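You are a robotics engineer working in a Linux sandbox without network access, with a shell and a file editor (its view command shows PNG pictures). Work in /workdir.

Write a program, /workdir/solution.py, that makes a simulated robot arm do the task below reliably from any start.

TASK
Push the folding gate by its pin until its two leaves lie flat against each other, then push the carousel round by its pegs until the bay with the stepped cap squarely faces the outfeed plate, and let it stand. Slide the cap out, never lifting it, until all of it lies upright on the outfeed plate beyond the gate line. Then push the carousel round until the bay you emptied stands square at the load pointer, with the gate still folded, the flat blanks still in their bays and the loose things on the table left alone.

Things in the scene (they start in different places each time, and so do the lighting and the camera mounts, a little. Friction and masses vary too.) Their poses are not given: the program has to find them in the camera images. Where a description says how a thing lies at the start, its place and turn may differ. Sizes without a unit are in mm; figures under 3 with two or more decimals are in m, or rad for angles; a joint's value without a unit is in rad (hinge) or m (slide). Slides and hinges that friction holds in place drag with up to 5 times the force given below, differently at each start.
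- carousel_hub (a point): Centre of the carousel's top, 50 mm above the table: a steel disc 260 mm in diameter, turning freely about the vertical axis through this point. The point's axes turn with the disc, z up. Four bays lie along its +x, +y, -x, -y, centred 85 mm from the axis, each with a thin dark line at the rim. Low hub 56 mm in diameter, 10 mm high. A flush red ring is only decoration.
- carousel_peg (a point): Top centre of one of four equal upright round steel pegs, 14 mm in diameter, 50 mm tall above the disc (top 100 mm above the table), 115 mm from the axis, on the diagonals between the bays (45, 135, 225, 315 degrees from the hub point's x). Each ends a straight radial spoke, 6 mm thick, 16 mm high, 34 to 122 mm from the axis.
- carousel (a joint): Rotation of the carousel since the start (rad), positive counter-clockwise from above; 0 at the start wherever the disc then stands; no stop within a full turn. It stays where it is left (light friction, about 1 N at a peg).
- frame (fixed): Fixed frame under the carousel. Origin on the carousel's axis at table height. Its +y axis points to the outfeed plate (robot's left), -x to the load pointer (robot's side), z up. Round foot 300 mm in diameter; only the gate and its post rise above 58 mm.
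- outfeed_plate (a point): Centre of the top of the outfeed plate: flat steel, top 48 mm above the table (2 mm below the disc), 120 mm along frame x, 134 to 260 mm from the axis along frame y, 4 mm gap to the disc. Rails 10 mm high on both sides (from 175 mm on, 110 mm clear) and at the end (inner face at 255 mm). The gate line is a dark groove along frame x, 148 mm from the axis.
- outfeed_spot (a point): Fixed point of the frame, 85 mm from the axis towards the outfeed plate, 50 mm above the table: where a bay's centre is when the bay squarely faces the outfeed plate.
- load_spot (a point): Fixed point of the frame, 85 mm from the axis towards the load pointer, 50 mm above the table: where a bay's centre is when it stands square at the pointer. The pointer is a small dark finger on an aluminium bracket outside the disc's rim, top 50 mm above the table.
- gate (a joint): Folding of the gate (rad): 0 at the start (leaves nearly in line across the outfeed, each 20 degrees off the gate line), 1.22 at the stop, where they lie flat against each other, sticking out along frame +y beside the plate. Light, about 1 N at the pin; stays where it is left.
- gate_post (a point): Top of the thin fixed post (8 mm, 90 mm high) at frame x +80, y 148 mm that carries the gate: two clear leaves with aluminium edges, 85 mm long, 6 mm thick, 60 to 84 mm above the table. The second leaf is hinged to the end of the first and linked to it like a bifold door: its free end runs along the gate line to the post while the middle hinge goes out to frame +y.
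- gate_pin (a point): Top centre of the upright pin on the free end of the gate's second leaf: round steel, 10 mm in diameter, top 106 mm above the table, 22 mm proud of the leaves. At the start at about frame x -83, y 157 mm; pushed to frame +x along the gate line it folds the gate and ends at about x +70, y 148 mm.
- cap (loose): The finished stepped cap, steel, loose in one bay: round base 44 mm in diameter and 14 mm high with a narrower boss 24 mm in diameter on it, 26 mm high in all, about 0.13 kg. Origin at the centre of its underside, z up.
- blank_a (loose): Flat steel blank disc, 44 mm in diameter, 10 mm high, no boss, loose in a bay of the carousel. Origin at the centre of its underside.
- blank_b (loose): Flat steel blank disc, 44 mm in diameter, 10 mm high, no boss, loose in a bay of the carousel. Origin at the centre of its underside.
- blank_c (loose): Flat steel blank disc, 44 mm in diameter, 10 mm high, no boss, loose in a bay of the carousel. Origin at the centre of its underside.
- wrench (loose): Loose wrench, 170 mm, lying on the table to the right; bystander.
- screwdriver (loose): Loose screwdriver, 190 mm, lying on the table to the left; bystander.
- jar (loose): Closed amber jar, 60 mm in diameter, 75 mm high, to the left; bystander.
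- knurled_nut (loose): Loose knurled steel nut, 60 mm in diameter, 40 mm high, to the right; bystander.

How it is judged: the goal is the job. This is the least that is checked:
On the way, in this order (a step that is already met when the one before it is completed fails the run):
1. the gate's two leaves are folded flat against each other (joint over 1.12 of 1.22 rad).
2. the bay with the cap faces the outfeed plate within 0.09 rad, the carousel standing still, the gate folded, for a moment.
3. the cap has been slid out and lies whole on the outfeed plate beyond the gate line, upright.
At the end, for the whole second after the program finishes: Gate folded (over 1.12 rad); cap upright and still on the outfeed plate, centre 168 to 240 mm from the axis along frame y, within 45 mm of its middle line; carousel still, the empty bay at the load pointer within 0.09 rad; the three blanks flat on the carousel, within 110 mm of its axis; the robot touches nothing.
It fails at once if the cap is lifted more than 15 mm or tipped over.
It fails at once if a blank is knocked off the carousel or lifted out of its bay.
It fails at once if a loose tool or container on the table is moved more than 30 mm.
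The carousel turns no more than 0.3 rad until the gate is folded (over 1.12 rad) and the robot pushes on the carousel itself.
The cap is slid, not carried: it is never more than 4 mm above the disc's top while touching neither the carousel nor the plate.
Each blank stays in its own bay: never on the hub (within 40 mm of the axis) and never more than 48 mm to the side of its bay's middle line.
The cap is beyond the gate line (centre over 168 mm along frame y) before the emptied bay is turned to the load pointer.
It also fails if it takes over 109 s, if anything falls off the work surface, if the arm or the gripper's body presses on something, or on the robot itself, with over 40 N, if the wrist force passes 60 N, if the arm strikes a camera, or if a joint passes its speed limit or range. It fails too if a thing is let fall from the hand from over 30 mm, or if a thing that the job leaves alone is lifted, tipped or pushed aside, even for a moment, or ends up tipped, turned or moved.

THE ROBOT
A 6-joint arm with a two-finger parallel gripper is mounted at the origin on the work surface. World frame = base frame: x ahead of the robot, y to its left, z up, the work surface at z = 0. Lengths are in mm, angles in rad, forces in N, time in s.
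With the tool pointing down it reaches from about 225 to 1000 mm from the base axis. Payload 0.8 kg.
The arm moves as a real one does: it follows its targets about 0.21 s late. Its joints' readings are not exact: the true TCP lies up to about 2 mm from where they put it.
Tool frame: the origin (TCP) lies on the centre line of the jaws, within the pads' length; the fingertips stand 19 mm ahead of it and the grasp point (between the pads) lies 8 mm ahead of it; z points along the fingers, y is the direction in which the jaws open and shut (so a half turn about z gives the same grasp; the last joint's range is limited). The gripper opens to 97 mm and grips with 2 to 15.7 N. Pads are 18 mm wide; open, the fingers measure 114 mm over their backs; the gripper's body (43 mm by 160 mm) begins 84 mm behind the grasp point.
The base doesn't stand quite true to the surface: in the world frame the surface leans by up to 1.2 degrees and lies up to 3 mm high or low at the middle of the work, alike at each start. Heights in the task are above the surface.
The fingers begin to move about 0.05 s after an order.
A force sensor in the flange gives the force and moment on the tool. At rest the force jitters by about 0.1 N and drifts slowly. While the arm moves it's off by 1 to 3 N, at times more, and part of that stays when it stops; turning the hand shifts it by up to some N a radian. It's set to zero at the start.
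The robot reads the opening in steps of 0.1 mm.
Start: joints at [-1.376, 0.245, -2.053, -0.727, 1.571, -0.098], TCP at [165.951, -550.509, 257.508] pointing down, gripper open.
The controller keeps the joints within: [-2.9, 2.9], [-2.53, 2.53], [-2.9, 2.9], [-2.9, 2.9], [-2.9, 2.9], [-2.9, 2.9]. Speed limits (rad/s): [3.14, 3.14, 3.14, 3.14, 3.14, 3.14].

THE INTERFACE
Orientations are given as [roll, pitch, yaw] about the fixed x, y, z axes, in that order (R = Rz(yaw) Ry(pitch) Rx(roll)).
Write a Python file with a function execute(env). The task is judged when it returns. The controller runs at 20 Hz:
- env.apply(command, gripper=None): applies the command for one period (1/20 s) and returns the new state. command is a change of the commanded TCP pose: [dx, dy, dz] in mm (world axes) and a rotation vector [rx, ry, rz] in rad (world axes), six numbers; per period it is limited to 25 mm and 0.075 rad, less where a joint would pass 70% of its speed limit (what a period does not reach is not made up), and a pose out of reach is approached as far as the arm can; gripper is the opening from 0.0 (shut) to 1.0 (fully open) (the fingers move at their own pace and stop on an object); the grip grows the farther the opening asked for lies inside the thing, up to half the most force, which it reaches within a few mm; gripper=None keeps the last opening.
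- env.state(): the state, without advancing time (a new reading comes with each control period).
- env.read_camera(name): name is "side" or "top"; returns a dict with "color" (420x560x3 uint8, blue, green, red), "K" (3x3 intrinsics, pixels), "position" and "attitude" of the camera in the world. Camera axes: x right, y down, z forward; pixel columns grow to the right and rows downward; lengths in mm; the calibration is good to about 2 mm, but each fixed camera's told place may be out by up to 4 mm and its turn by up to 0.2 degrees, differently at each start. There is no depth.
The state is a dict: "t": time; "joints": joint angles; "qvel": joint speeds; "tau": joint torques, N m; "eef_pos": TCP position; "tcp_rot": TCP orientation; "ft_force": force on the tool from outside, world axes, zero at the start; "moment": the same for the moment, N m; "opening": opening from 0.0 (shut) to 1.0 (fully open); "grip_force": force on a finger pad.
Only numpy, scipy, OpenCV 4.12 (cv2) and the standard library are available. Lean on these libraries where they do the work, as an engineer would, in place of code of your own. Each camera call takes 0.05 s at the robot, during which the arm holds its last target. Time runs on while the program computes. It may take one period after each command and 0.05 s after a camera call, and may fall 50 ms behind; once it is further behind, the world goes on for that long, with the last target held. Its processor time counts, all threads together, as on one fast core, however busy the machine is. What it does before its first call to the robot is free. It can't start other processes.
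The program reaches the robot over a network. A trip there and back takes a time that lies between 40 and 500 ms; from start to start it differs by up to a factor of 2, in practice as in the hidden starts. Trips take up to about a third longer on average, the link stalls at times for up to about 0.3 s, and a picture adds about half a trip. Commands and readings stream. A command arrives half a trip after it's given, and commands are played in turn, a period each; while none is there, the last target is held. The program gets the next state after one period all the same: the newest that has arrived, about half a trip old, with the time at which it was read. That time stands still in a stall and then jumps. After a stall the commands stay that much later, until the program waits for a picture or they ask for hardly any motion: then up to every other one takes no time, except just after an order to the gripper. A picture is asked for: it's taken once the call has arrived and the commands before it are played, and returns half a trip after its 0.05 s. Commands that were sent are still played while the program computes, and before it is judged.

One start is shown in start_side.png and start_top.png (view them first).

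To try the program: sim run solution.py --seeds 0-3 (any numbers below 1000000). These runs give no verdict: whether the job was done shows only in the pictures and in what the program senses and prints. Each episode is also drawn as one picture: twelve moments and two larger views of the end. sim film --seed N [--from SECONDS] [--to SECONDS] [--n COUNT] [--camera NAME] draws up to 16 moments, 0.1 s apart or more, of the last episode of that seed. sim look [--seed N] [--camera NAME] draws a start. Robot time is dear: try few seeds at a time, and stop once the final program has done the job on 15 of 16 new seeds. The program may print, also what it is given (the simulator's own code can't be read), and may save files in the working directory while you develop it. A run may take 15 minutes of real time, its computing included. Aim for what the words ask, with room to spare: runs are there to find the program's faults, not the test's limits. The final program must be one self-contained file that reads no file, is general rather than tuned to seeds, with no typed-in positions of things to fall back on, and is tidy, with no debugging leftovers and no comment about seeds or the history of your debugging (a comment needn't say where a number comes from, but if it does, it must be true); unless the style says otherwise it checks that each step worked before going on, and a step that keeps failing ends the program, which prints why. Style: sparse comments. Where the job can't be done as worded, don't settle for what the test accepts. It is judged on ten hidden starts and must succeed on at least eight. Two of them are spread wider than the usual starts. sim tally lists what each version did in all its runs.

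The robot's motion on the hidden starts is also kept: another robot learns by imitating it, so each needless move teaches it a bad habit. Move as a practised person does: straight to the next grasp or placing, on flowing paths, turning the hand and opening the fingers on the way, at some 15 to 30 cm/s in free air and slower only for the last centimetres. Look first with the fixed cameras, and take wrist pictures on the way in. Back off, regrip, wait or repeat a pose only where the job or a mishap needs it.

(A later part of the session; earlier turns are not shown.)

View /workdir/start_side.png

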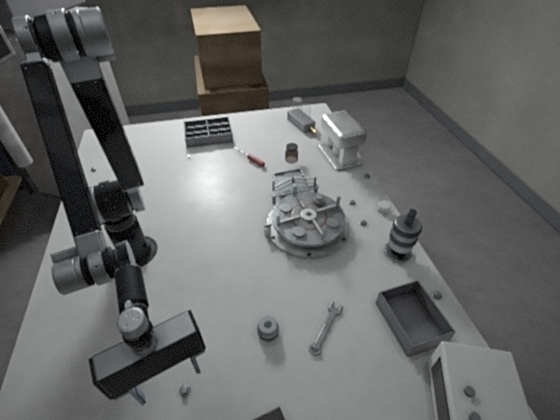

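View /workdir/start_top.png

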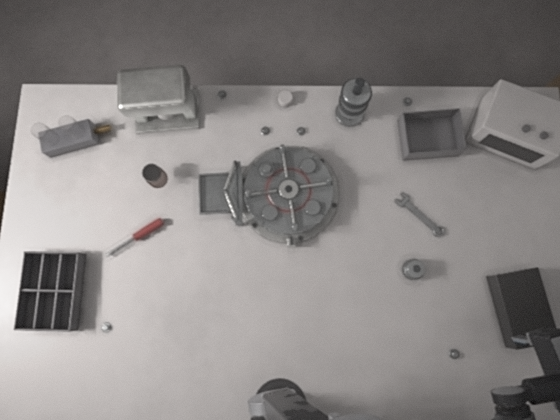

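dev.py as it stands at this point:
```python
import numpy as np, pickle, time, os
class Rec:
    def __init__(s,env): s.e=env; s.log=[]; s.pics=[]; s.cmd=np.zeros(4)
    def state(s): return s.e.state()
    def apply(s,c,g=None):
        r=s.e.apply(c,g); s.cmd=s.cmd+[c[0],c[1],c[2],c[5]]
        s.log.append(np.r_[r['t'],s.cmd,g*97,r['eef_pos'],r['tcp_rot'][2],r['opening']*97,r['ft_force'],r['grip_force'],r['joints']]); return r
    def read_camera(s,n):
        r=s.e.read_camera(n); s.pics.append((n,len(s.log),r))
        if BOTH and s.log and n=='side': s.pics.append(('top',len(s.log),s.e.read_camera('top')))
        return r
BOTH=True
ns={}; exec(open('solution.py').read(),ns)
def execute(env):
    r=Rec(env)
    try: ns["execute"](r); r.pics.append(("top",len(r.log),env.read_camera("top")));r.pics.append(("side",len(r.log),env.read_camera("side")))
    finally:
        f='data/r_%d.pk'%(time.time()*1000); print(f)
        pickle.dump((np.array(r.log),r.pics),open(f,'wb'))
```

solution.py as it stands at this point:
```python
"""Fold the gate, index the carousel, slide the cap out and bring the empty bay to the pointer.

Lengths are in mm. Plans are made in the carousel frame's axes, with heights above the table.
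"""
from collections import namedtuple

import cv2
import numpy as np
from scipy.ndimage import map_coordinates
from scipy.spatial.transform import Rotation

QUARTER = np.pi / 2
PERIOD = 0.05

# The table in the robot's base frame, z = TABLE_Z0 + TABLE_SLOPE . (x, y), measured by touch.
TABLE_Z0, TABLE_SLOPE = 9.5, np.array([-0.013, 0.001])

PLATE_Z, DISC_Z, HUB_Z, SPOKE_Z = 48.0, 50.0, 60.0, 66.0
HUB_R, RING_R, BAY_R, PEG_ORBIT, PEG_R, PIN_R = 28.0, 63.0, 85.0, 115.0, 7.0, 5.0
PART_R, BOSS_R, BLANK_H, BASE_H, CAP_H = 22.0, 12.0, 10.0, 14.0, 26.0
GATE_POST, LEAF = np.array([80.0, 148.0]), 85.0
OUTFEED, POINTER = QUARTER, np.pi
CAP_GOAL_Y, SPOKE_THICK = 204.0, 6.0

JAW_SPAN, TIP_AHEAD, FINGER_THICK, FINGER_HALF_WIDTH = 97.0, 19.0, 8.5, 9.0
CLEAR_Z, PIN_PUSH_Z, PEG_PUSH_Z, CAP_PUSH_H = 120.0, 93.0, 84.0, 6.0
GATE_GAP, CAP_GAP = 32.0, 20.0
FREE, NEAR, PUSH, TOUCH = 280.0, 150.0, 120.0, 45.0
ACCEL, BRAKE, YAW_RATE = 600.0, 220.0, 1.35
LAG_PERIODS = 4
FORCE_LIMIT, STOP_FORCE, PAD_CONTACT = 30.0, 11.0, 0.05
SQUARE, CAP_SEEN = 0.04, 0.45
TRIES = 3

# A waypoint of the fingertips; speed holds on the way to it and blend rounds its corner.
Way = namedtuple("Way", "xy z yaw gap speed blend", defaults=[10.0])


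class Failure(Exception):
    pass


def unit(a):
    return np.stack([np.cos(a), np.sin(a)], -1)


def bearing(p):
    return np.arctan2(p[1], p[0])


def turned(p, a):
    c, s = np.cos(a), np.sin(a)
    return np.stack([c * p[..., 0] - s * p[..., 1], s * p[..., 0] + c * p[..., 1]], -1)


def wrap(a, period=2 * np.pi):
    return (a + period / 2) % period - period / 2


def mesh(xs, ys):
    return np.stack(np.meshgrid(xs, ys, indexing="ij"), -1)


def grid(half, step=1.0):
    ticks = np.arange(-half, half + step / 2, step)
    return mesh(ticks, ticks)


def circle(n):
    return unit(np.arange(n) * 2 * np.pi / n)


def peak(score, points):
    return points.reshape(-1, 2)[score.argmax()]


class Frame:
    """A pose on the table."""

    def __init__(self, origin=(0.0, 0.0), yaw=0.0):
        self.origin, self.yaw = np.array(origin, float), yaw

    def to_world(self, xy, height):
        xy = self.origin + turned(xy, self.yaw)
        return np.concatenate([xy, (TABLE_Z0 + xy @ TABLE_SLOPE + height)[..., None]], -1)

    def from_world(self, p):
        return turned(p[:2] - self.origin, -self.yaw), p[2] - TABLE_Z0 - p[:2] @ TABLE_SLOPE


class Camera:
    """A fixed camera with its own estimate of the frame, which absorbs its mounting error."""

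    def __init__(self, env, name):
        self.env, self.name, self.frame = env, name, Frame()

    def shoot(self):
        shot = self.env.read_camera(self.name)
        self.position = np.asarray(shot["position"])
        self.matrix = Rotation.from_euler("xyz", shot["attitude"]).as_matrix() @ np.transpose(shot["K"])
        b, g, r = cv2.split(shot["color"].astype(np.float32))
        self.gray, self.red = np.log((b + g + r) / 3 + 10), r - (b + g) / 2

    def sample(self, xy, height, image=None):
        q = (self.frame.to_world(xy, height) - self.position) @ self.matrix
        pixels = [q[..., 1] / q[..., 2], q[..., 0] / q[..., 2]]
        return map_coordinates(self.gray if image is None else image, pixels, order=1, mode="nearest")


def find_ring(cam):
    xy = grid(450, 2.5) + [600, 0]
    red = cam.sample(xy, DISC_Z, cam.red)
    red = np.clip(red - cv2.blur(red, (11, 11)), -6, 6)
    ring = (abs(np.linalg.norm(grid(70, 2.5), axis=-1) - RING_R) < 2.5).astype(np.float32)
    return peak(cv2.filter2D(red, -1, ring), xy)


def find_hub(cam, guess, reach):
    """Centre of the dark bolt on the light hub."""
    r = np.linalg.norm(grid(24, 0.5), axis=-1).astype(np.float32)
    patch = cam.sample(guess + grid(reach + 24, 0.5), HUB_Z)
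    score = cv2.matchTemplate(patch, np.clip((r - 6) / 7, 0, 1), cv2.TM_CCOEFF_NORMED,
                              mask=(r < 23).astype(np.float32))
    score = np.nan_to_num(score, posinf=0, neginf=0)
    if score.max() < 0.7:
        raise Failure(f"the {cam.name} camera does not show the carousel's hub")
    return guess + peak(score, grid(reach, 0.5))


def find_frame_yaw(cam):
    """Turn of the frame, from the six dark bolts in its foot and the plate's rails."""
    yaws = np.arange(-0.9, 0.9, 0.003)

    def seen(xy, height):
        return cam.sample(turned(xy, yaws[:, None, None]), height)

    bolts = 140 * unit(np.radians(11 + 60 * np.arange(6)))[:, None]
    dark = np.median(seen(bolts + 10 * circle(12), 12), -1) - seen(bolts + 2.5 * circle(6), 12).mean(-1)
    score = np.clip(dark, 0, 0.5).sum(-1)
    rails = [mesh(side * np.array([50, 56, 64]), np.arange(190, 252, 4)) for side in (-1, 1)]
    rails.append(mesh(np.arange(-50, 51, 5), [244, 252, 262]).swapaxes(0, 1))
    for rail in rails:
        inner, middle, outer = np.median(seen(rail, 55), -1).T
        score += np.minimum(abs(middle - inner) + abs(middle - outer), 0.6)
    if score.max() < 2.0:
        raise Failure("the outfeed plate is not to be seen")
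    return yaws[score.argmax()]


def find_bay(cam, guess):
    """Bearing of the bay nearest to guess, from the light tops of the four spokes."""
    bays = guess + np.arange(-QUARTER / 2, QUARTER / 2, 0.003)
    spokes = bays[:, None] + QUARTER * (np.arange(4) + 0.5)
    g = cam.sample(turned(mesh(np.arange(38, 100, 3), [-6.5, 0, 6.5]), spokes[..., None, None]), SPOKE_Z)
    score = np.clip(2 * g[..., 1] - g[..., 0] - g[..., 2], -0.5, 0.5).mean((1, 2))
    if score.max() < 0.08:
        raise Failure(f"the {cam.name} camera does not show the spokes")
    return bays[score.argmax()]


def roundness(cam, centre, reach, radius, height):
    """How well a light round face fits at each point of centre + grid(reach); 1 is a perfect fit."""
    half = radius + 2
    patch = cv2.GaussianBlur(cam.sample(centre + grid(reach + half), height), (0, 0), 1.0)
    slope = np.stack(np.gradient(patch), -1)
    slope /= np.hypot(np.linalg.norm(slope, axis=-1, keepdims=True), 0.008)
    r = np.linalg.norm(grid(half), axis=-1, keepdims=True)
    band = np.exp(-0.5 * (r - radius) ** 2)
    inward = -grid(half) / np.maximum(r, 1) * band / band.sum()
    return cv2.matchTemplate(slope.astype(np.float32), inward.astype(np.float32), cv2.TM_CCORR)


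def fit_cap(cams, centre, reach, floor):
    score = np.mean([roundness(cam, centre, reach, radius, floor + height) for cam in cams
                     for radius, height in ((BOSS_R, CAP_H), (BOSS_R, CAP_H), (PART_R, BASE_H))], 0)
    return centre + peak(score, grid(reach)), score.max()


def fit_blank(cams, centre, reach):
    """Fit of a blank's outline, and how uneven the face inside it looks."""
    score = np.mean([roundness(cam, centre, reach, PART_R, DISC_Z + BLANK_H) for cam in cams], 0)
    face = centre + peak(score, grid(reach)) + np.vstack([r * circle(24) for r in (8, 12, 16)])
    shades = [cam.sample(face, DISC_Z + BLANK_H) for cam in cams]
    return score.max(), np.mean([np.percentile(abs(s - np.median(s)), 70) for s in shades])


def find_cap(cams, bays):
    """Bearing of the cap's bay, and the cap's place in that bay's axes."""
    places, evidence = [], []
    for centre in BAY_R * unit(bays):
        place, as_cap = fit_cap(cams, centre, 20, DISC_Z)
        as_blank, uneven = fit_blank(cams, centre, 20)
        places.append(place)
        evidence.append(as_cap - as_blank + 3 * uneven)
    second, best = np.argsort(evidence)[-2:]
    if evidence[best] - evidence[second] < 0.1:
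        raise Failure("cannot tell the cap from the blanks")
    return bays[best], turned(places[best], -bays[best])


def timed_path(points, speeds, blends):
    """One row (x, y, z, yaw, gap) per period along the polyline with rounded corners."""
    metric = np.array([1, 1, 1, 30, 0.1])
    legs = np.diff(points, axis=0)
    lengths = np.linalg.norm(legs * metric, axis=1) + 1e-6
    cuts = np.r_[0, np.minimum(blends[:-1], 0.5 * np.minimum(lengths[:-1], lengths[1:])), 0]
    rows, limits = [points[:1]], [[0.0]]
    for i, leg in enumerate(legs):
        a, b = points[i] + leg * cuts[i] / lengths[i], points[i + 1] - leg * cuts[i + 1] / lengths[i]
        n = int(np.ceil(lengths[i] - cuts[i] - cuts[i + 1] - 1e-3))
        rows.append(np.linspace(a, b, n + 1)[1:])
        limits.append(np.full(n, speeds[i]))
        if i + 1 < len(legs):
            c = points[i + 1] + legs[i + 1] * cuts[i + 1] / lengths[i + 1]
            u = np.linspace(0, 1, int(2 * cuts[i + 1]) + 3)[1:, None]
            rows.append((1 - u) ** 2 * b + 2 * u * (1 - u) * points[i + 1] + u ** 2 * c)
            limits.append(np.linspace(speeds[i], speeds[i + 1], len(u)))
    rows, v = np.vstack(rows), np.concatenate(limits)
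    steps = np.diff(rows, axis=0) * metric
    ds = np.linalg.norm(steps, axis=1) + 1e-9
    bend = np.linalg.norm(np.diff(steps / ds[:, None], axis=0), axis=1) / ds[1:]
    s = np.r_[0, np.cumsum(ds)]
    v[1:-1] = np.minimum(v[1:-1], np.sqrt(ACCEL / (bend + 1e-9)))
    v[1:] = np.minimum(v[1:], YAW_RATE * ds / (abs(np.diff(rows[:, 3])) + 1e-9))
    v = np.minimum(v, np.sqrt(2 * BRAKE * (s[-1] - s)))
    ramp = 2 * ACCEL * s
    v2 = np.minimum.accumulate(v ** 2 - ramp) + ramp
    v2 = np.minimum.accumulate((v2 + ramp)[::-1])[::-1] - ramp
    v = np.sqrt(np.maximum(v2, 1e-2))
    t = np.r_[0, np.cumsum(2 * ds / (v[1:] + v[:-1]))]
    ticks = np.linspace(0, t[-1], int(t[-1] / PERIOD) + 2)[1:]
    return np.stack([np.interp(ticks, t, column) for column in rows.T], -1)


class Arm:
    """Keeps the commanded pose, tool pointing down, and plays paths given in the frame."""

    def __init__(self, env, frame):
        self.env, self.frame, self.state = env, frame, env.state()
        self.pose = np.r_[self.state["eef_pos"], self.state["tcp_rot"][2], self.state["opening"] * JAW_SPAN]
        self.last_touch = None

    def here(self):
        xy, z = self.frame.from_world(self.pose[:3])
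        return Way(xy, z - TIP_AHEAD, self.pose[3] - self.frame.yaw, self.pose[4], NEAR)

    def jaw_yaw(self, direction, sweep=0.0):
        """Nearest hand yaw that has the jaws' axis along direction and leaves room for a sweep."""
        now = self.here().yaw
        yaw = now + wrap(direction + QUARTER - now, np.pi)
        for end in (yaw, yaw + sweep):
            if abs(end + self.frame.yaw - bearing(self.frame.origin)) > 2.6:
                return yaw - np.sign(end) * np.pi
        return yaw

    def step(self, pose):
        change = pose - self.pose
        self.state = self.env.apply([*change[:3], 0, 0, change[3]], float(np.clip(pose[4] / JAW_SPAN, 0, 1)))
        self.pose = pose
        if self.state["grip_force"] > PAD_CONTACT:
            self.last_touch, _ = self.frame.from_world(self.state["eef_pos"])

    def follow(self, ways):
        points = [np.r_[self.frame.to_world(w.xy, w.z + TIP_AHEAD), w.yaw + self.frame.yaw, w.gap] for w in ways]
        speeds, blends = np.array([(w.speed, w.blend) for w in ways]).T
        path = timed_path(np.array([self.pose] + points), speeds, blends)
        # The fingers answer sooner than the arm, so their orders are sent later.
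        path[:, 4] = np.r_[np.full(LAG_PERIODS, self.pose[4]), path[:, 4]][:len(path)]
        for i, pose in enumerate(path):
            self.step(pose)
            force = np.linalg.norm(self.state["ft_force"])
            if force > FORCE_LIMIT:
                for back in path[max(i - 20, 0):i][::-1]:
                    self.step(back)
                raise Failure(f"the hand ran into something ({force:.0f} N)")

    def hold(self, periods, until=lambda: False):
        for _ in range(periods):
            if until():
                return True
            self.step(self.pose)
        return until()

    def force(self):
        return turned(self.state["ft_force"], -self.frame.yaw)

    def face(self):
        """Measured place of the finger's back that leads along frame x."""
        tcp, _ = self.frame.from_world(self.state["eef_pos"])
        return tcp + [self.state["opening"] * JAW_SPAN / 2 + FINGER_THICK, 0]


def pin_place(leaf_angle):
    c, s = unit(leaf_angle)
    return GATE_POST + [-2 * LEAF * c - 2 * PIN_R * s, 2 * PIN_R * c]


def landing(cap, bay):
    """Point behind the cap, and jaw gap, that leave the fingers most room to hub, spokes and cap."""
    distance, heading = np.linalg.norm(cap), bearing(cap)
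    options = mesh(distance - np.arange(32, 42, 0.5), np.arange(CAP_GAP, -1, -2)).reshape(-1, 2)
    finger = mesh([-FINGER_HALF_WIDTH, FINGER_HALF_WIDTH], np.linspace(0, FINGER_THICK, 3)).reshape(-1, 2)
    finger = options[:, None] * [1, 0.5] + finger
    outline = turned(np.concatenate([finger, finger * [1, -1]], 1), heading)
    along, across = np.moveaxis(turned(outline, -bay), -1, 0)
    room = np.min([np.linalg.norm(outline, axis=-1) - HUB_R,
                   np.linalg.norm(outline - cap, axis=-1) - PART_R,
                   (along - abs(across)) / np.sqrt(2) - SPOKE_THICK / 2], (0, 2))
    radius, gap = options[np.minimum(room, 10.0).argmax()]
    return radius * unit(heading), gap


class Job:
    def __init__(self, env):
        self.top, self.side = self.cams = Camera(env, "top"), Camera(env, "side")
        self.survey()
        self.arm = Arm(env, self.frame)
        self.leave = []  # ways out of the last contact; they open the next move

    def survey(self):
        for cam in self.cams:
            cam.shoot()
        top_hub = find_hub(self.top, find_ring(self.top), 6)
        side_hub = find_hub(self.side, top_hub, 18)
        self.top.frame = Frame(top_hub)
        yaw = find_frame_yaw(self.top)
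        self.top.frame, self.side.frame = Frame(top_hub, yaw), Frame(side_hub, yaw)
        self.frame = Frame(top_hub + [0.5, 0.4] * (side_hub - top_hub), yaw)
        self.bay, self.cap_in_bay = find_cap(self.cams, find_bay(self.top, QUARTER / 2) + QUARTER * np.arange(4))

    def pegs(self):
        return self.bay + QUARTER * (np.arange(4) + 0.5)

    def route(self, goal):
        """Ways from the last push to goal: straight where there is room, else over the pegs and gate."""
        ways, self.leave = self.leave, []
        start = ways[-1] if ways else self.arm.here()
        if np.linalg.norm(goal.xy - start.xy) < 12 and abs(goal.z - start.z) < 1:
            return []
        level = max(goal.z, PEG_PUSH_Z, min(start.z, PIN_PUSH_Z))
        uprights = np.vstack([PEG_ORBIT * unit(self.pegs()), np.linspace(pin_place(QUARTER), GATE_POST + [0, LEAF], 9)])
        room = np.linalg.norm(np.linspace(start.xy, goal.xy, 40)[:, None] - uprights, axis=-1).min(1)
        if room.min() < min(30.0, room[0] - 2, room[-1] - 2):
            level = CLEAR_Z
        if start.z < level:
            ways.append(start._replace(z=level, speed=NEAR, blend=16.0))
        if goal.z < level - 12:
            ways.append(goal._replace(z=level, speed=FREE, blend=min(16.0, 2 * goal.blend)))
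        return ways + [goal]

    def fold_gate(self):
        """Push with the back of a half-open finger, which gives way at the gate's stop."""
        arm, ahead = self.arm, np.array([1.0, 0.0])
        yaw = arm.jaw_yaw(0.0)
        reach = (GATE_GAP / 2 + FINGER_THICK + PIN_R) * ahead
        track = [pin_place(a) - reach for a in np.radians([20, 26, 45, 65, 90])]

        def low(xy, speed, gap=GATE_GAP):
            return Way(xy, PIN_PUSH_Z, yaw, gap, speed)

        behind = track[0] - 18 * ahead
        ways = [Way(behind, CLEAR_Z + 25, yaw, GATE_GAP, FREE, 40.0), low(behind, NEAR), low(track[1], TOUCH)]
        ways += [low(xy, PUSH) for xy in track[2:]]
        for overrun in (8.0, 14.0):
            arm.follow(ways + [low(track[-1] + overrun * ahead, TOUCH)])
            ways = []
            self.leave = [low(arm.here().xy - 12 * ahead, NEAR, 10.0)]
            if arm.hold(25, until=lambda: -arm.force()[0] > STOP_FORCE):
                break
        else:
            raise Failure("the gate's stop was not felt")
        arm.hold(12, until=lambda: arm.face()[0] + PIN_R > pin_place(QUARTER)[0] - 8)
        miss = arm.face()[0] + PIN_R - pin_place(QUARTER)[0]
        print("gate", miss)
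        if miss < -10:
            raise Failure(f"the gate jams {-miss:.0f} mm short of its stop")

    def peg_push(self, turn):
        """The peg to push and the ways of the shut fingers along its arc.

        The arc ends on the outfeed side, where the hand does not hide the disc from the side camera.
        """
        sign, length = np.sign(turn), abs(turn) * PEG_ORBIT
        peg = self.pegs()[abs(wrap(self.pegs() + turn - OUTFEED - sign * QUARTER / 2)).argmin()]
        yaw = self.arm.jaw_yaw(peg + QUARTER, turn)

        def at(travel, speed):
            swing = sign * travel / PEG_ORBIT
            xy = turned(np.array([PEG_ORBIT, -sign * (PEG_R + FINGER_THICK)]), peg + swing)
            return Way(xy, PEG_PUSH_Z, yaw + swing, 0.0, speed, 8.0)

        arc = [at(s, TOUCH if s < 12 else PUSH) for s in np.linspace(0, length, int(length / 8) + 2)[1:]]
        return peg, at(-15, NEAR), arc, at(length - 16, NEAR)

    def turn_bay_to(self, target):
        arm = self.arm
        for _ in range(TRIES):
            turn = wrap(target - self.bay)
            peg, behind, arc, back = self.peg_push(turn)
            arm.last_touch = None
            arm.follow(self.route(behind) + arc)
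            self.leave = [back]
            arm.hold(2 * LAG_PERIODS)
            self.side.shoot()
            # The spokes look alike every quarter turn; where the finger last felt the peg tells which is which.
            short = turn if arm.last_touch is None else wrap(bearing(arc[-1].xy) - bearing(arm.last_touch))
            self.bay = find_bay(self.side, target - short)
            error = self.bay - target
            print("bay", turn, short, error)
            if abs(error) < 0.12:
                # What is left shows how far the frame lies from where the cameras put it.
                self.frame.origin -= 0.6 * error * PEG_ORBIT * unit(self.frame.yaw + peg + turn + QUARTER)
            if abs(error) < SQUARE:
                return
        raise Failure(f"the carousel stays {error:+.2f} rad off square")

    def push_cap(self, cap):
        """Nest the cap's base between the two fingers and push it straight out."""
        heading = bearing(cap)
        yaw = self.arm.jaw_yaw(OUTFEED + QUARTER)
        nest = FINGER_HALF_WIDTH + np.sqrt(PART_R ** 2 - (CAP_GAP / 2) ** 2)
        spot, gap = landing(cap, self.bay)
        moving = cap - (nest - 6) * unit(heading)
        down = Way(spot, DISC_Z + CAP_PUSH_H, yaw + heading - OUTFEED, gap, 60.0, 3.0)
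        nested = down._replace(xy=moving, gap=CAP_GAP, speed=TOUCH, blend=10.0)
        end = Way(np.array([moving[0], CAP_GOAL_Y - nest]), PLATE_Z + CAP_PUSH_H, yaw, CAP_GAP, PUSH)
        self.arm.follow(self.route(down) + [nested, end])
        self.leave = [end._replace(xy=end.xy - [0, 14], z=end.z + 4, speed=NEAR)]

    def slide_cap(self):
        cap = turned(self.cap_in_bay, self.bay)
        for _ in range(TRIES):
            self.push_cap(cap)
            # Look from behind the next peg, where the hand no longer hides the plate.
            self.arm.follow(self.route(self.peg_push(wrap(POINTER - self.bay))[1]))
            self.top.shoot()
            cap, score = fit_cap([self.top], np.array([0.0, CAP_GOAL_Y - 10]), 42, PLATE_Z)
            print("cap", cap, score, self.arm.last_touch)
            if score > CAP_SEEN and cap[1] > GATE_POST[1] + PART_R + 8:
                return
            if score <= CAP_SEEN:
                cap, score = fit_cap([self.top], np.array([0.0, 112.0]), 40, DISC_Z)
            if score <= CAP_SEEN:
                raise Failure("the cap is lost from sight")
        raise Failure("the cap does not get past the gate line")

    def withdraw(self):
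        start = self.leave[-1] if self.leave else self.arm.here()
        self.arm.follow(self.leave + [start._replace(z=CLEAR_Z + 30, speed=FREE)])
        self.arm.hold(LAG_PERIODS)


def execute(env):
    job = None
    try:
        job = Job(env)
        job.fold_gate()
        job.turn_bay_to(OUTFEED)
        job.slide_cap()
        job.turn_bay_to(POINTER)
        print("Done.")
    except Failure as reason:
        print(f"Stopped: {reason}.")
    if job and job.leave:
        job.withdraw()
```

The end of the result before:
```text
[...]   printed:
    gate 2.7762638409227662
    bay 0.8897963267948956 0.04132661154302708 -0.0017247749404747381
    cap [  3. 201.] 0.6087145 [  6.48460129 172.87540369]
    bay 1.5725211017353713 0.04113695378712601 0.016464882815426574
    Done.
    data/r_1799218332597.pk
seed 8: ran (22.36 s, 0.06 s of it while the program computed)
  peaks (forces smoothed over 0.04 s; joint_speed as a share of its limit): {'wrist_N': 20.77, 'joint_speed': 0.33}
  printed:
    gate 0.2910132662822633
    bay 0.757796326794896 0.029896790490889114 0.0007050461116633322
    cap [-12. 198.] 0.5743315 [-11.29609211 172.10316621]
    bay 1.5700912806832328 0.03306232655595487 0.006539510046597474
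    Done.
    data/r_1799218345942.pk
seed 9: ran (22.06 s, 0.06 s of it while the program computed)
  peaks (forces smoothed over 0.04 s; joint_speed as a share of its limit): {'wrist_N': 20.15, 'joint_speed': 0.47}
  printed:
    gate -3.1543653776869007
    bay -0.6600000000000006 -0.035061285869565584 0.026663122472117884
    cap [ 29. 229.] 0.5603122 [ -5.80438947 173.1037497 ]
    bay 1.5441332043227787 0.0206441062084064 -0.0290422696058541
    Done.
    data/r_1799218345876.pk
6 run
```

```bash
cd /tmp; cat > c.py <<'E'
from rv import *
rows=[]
for f in sys.argv[1:]:
    L,P,j=load(f)
    r=[rect(getattr(j,n),s) for n,i,s in P[2:] if n=='top'][-5:]+[rect(j.side,P[-1][2])]
    rows.append(tile(r+[np.zeros_like(r[0])]*(6-len(r)),6))
cv2.imwrite('a.png',np.vstack(rows))
E
python3 c.py /workdir/data/r_*.pk
```

View /tmp/a.png

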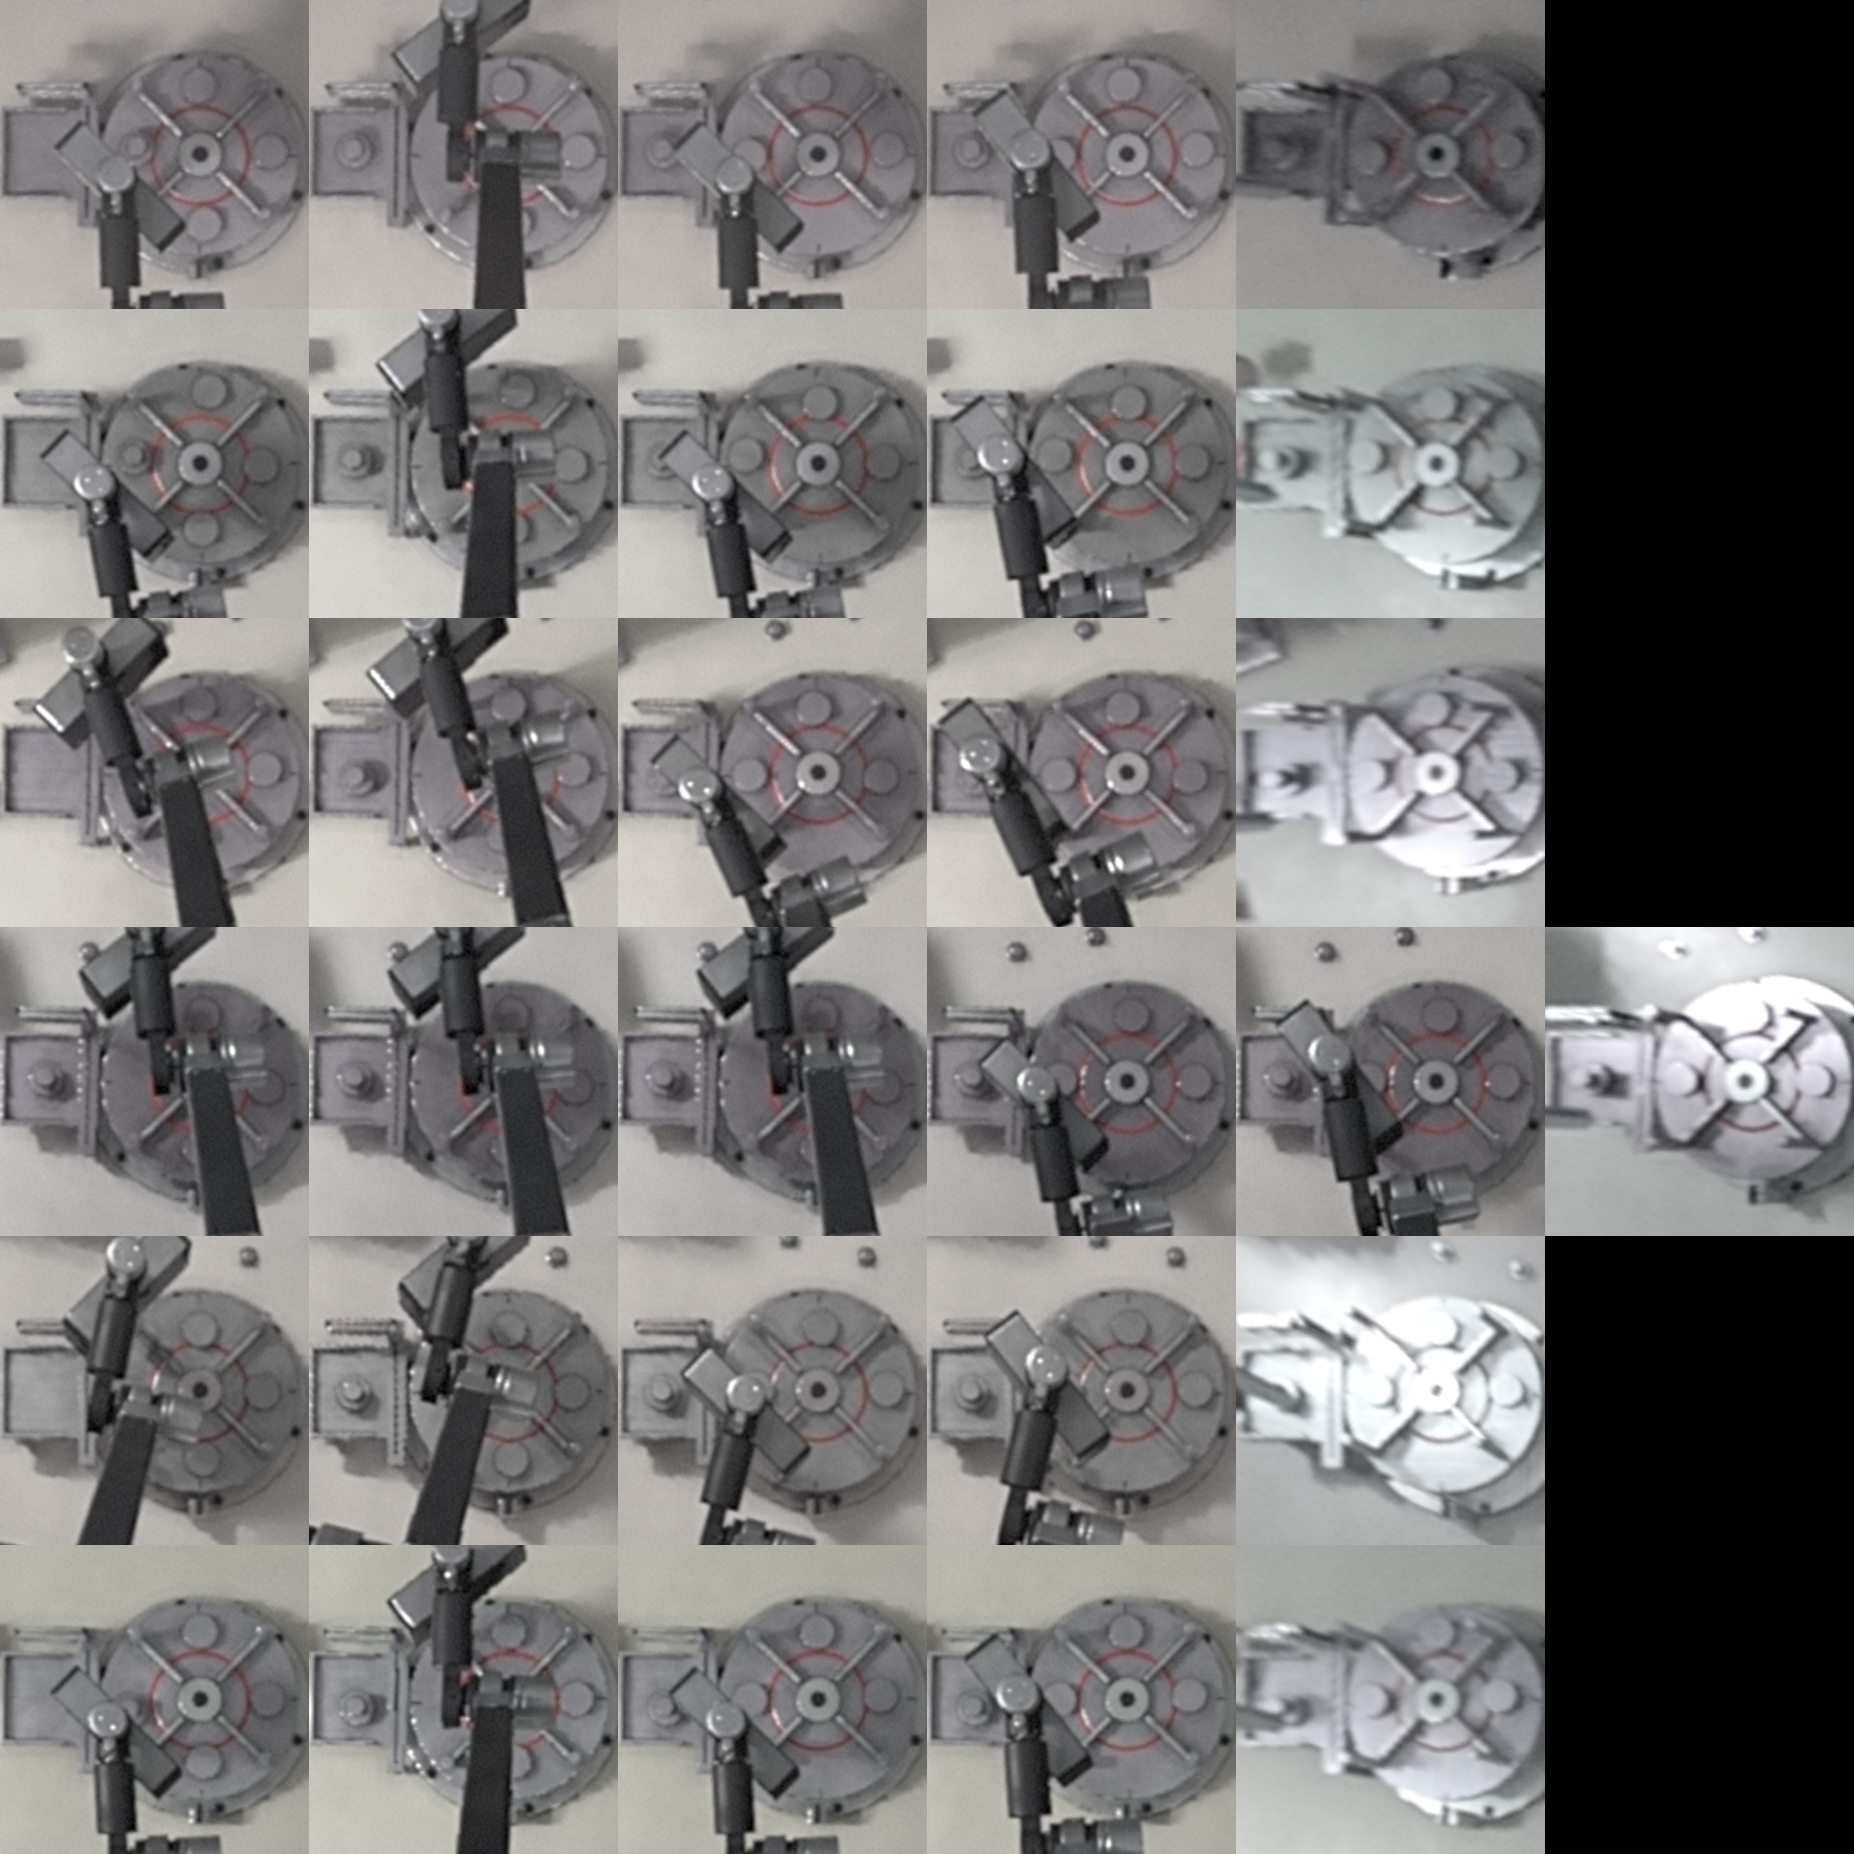

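```bash
cd /tmp; cat > c2.py <<'E'
from rv import *
np.set_printoptions(suppress=True,precision=3,linewidth=200)
def sectors(cam,centre,reach,radius,height):
    half = radius + 2
    patch = cv2.GaussianBlur(cam.sample(centre + S.grid(reach + half), height), (0, 0), 1.0)
    slope = np.stack(np.gradient(patch), -1)
    slope /= np.hypot(np.linalg.norm(slope, axis=-1, keepdims=True), 0.008)
    G=S.grid(half);r = np.linalg.norm(G, axis=-1, keepdims=True);o=[]
    for k in range(4):
        band = np.exp(-0.5 * (r - radius) ** 2)*(G@S.unit(k*np.pi/2)>=r[...,0]*.7)[...,None]
        o.append(cv2.matchTemplate(slope.astype('f4'),(-G/np.maximum(r,1)*band/band.sum()).astype('f4'),cv2.TM_CCORR))
    return np.array(o)
def uneven(cam,c,reach,h):
    p=cv2.GaussianBlur(cam.sample(c+S.grid(reach+16),h),(0,0),1.5).astype('f4');k=(np.linalg.norm(S.grid(16),axis=-1)<=16).astype('f4');k/=k.sum()
    p-=p.mean();f=lambda x:cv2.matchTemplate(x,k,cv2.TM_CCORR)
    return np.sqrt(np.maximum(f(p*p)-f(p)**2,0))
for f in sorted(glob.glob('/workdir/data/r_*.pk')+glob.glob('/workdir/data/old/r_*.pk')):
    L,P,j=load(f);o=[]
    for n,i,s in P[2:]:
        cam=getattr(j,n);setshot(cam,s);o.append('%s%d %.3f'%(n[0],i,S.find_bay(cam,0.)))
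    print(' | '.join(o))
    tops=[s for n,i,s in P[2:] if n=='top']
    for nm,s in(('neg',tops[0]),('pos',tops[-1] if 'old' in f else tops[-3])):
        setshot(j.top,s);c=np.array([0,194.]);G=S.grid(36)
        b=sectors(j.top,c,36,12,74);u=uneven(j.top,c,36,74)
        a=S.roundness(j.top,c,36,22,62)
        print('   ',nm,*['%s %.2f'%(c+S.peak(x,G),x.max()) for x in (b.mean(0),b.min(0),np.sort(b,0)[:2].mean(0),(2*b.mean(0)+a)/3*np.minimum(u/.04,1))],'u %.3f'%u.ravel()[b.mean(0).argmax()])
E
python3 c2.py
```

```text
s193 0.004 | t193 0.001 | s257 0.013 | t257 0.010 | s363 -0.020 | t363 -0.002 | s388 0.001 | t388 0.004
    neg [ 36. 230.] 0.62 [ 23. 186.] 0.34 [ 36. 173.] 0.38 [ 34. 228.] 0.44 u 0.094
    pos [  2. 202.] 0.75 [  2. 202.] 0.64 [  2. 201.] 0.65 [  2. 202.] 0.73 u 0.104
s266 0.016 | t266 0.001 | s328 0.010 | t328 -0.002 | s434 -0.050 | t434 -0.047 | s440 -0.035 | t440 -0.047 | s465 -0.032 | t465 -0.038
    neg [-36. 158.] 0.60 [-35. 158.] 0.39 [-36. 158.] 0.47 [-35. 158.] 0.45 u 0.088
    pos [ -2. 208.] 0.89 [ -1. 209.] 0.81 [ -2. 208.] 0.83 [ -2. 207.] 0.75 u 0.127
s315 0.052 | t315 0.046 | s321 0.034 | t321 0.049 | s387 0.034 | t387 0.037 | s492 -0.017 | t492 -0.005 | s517 -0.005 | t517 -0.002
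    neg [ 34. 230.] 0.59 [ 36. 228.] 0.36 [ 35. 230.] 0.44 [ 28. 230.] 0.48 u 0.237
    pos [ -6. 207.] 0.78 [ -5. 207.] 0.70 [ -6. 207.] 0.73 [ -6. 207.] 0.67 u 0.157
s158 -0.011 | t158 -0.002 | t261 0.001 | s316 -0.014 | t316 0.004 | t342 0.010 | s342 -0.005
    neg [  6. 164.] 0.47 [-36. 163.] 0.35 [ 34. 179.] 0.41 [-16. 230.] 0.33 u 0.133
    pos [  5. 201.] 0.83 [  5. 201.] 0.80 [  5. 201.] 0.82 [  4. 201.] 0.78 u 0.085
s170 -0.002 | t170 0.010 | t272 0.007 | s327 0.016 | t327 0.016 | t354 0.013 | s354 0.031
    neg [ 19. 167.] 0.64 [ 19. 167.] 0.37 [ 19. 167.] 0.50 [ 19. 225.] 0.54 u 0.144
    pos [  3. 201.] 0.87 [  4. 202.] 0.75 [  3. 201.] 0.81 [  3. 201.] 0.61 u 0.133
s226 0.034 | t226 0.016 | t329 0.022 | s383 0.025 | t383 0.019 | t410 0.025 | s410 0.034
    neg [-36. 221.] 0.55 [-24. 162.] 0.39 [-25. 162.] 0.40 [ 14. 223.] 0.47 u 0.045
    pos [ -8. 197.] 0.75 [ -7. 196.] 0.64 [ -7. 196.] 0.67 [ -8. 197.] 0.54 u 0.141
s234 0.046 | t234 0.028 | s246 0.004 | t246 -0.002 | t348 -0.014 | t460 -0.011 | t572 -0.014 | s627 -0.008 | t627 0.004 | t653 -0.008 | s653 0.004
    neg [ 35. 217.] 0.54 [ 34. 217.] 0.32 [ 35. 217.] 0.34 [-25. 227.] 0.50 u 0.075
    pos [ -6. 158.] 0.70 [ -5. 158.] 0.51 [ -5. 158.] 0.58 [-36. 158.] 0.54 u 0.195
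s169 0.028 | t169 0.025 | t271 0.007 | s326 -0.029 | t326 -0.017 | t352 -0.017 | s352 -0.011
    neg [ 19. 230.] 0.60 [ 20. 230.] 0.43 [ 19. 230.] 0.47 [ 29. 228.] 0.50 u 0.035
    pos [ -3. 204.] 0.71 [ -4. 203.] 0.60 [ -4. 203.] 0.63 [ 29. 229.] 0.56 u 0.137
s167 0.001 | t167 0.013 | t267 0.028 | s322 0.007 | t322 0.022 | t349 0.022 | s349 0.025
    neg [  4. 171.] 0.65 [  5. 173.] 0.53 [  5. 172.] 0.55 [-30. 228.] 0.56 u 0.151
    pos [-36. 229.] 0.66 [ 24. 230.] 0.45 [-36. 229.] 0.50 [-12. 198.] 0.57 u 0.091
```

```bash
cd /workdir; cat > /tmp/ed.py <<'E'
s=open('/workdir/solution.py').read()
def rep(a,b):
    global s
    assert s.count(a)==1,a
    s=s.replace(a,b)
rep('''        if np.linalg.norm(goal.xy - start.xy) < 12 and abs(goal.z - start.z) < 1:
            return []
''','')
i=s.index('        arm.hold(12, until');s=s[:i]+'''        miss = arm.face()[0] + PIN_R - track_end[0]
        print("gate", miss)
        if miss < -12:
            raise Failure(f"the gate jams {-miss:.0f} mm short of its stop")
        self.shift_frame(miss * ahead)

    def push_peg(self, turn):
        """Turn the carousel with shut fingers; returns the turn felt and the direction of the last push."""
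        arm, sign, length = self.arm, np.sign(turn), abs(turn) * PEG_ORBIT + PUSH_SHORTFALL
        # Ending beside the outfeed leaves the hand near the cap and the disc in the side camera's view.
        peg = self.pegs()[abs(wrap(self.pegs() + turn - OUTFEED - sign * QUARTER / 2)).argmin()]
        yaw = arm.jaw_yaw(peg + QUARTER, turn)

        def at(travel, speed):
            swing = sign * travel / PEG_ORBIT
            xy = turned(np.array([PEG_ORBIT, -sign * (PEG_R + FINGER_THICK)]), peg + swing)
            return Way(xy, PEG_PUSH_Z, yaw + swing, 0.0, speed, 8.0)

        arc = [at(s, TOUCH if s < 12 else PUSH) for s in np.linspace(0, length, int(length / 8) + 2)[1:]]
        arm.last_touch = None
        arm.follow(self.route(at(-15, NEAR)) + arc)
        arm.hold(LAG_PERIODS)
        self.leave = [at(length - 16, NEAR)]
        unfelt = turn if arm.last_touch is None else wrap(bearing(arc[-1].xy) - bearing(arm.last_touch))
        return turn - unfelt, unit(peg + turn + QUARTER)

    def turn_bay_to(self, target, move_on):
        for _ in range(TRIES):
            felt, tangent = self.push_peg(wrap(target - self.bay))
            # The spokes look alike every quarter turn; the turn felt tells which is which.
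            guess, self.bay = target + wrap(self.bay + felt - target), target
            move_on()
            self.side.shoot()
            self.bay = find_bay(self.side, guess)
            error = wrap(self.bay - target)
            print("bay", felt, error)
            if abs(error) < 3 * SQUARE:
                self.shift_frame(-error * PEG_ORBIT * tangent)
            if abs(error) < SQUARE:
                return
        raise Failure(f"the carousel stays {error:+.2f} rad off square")

    def behind_cap(self, cap):
        spot, gap = landing(cap, self.bay)
        return Way(spot, DISC_Z + CAP_PUSH_H, self.arm.jaw_yaw(bearing(cap) + QUARTER), gap, 60.0, 3.0)

    def hover_behind_cap(self):
        down = self.behind_cap(turned(self.cap_in_bay, self.bay))
        self.arm.follow(self.route(down._replace(z=PEG_PUSH_Z, speed=FREE)))

    def slide_cap(self):
        """Nest the cap's base between the two fingers and push it straight out."""
        arm, cap = self.arm, turned(self.cap_in_bay, self.bay)
        nest = FINGER_HALF_WIDTH + np.sqrt(PART_R ** 2 - (CAP_GAP / 2) ** 2)
        for _ in range(TRIES):
            down = self.behind_cap(cap)
            nested = down._replace(xy=cap - (nest - 6) * unit(bearing(cap)), gap=CAP_GAP, speed=TOUCH, blend=10.0)
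            end = Way(np.array([nested.xy[0], CAP_GOAL_Y - nest]), PLATE_Z + CAP_PUSH_H,
                      down.yaw + OUTFEED - bearing(cap), CAP_GAP, PUSH)
            arm.last_touch = None
            arm.follow(self.route(down) + [nested, end])
            self.leave = [end._replace(xy=end.xy - [0, 14], z=end.z + 4, speed=NEAR)]
            if arm.hold(20, until=lambda: arm.last_touch is not None and arm.last_touch[1] > end.xy[1] - 12):
                return
            if arm.last_touch is not None:
                cap = arm.last_touch + [0, nest]
            self.withdraw()
            self.side.shoot()
            cap, score = fit_cap([self.side], cap, 20, DISC_Z)
            if score < CAP_SEEN:
                raise Failure("the cap left the fingers and is not to be seen")
            if cap[1] > CAP_GOAL_Y - 20:
                return
        raise Failure("the cap does not get past the gate line")

    def withdraw(self):
        ways, self.leave = self.leave, []
        self.arm.follow(ways + [ways[-1]._replace(z=CLEAR_Z + 30, speed=FREE)])


def execute(env):
    job = None
    try:
        job = Job(env)
        job.fold_gate()
        job.turn_bay_to(OUTFEED, job.hover_behind_cap)
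        job.slide_cap()
        job.turn_bay_to(POINTER, job.withdraw)
        print("Done: gate folded, cap on the outfeed plate, empty bay at the pointer.")
    except Failure as reason:
        print(f"Stopped: {reason}.")
        if job and job.leave:
            job.withdraw()
'''
rep('track_end[0]','pin_place(QUARTER)[0]')
rep('''    def route(self''','''    def shift_frame(self, miss):
        """Meet a contact that was not where the cameras put it half way."""
        self.frame.origin += 0.5 * turned(miss, self.frame.yaw)

    def route(self''')
rep('LAG_PERIODS = 4\n','LAG_PERIODS, PUSH_SHORTFALL = 4, 1.5\n')
rep('0.04, 0.45','0.04, 0.35')
open('/workdir/solution.py','w').write(s)
E
python3 /tmp/ed.py; mv data/r_*.pk data/old; sed -i 's/^BOTH=True/BOTH=False/' dev.py; sim run dev.py --seeds 10-15 | grep -v drawn; cd /tmp; cat > fin.py <<'E'
from rv import *
rows=[]
for f in sys.argv[1:]:
    L,P,j=load(f);o=[]
    for n,i,s in P[2:]:
        cam=getattr(j,n);setshot(cam,s);o.append('%s%d %.3f'%(n[0],i,S.find_bay(cam,0.)))
    print(f[-9:],' | '.join(o),S.fit_cap([j.side],np.array([0,204.]),15,48),j.cap_in_bay)
    rows+=[rect(j.side,P[2][2]),rect(j.top,P[-2][2]),rect(j.side,P[-1][2])]
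cv2.imwrite('a.png',tile(rows,6))
E
python3 fin.py /workdir/data/r_*.pk
```

View /tmp/a.png

```text
seed 10: ran (21.99 s, 0.05 s of it while the program computed)
  peaks (forces smoothed over 0.04 s; joint_speed as a share of its limit): {'wrist_N': 20.68, 'joint_speed': 0.34}
  printed:
    gate -0.1133698591530532
    bay 0.7824867785457537 0.004292288353410001
    bay 1.4254975358428492 -0.005404665996084912
    Done: gate folded, cap on the outfeed plate, empty bay at the pointer.
    data/r_1799218499309.pk
seed 11: ran (20.88 s, 0.07 s of it while the program computed)
  peaks (forces smoothed over 0.04 s; joint_speed as a share of its limit): {'wrist_N': 19.83, 'joint_speed': 0.38}
  printed:
    gate 2.6420558225560313
    bay -0.7959687317992379 0.020633104803315483
    bay 1.4720979424755192 0.009536557086490483
    Done: gate folded, cap on the outfeed plate, empty bay at the pointer.
    data/r_1799218499535.pk
seed 12: ran (22.57 s, 0.07 s of it while the program computed)
  peaks (forces smoothed over 0.04 s; joint_speed as a share of its limit): {'wrist_N': 19.89, 'joint_speed': 0.48}
  printed:
    gate 6.956614119466877
    bay 0.6533370477299947 0.010142557537651253
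    bay 1.4685066748289137 0.01645474217422116
    Done: gate folded, cap on the outfeed plate, empty bay at the pointer.
    data/r_1799218499560.pk
seed 13: ran (23.94 s, 0.06 s of it while the program computed)
  peaks (forces smoothed over 0.04 s; joint_speed as a share of its limit): {'wrist_N': 20.95, 'joint_speed': 0.44}
  printed:
    gate 0.6842253187544998
    bay -0.8160469091172824 0.0005549274852709729
    bay 1.4687366803978956 -0.004902882309177237
    Done: gate folded, cap on the outfeed plate, empty bay at the pointer.
    data/r_1799218500390.pk
seed 14: ran (20.05 s, 0.06 s of it while the program computed)
  peaks (forces smoothed over 0.04 s; joint_speed as a share of its limit): {'wrist_N': 20.58, 'joint_speed': 0.37}
  printed:
    gate -0.26291734062452576
    bay 0.780975302410472 -0.0032191877818714687
    bay 1.4944194200023246 0.002005742028109214
    Done: gate folded, cap on the outfeed plate, empty bay at the pointer.
    data/r_1799218511116.pk
seed 15: ran (25.56 s, 0.06 s of it while the program computed)
  peaks (forces smoothed over 0.04 s; joint_speed as a share of its limit): {'wrist_N': 20.05, 'joint_speed': 0.48}
  printed:
    gate 2.8609076228231203
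    bay -2.2756729491101484 0.01872521428730156
    bay 1.4456096039004054 -0.000859672004636991
    Done: gate folded, cap on the outfeed plate, empty bay at the pointer.
    data/r_1799218514385.pk
6 run
499309.pk s193 0.004 | s349 -0.005 | t349 -0.011 | s349 -0.005 (array([  7., 207.]), np.float32(0.56923634)) [ 87.69 -11.08]
499535.pk s199 0.022 | s352 0.010 | t352 0.010 | s352 0.013 (array([ -1., 204.]), np.float32(0.55299956)) [86.54  1.28]
499560.pk s219 0.013 | s387 0.016 | t387 -0.005 | s387 0.010 (array([ -4., 204.]), np.float32(0.7355543)) [89.66  5.32]
500390.pk s242 0.001 | s397 -0.005 | t397 0.004 | s397 -0.002 (array([ -9., 206.]), np.float32(0.7367223)) [86.6 11.2]
511116.pk s174 -0.002 | s328 0.001 | t328 0.007 | s328 0.001 (array([ 15., 206.]), np.float32(0.23373361)) [86.6  -2.73]
514385.pk s261 0.019 | s432 0.001 | t432 0.013 | s432 -0.002 (array([ -5., 203.]), np.float32(0.75063753)) [85.83  3.51]
```

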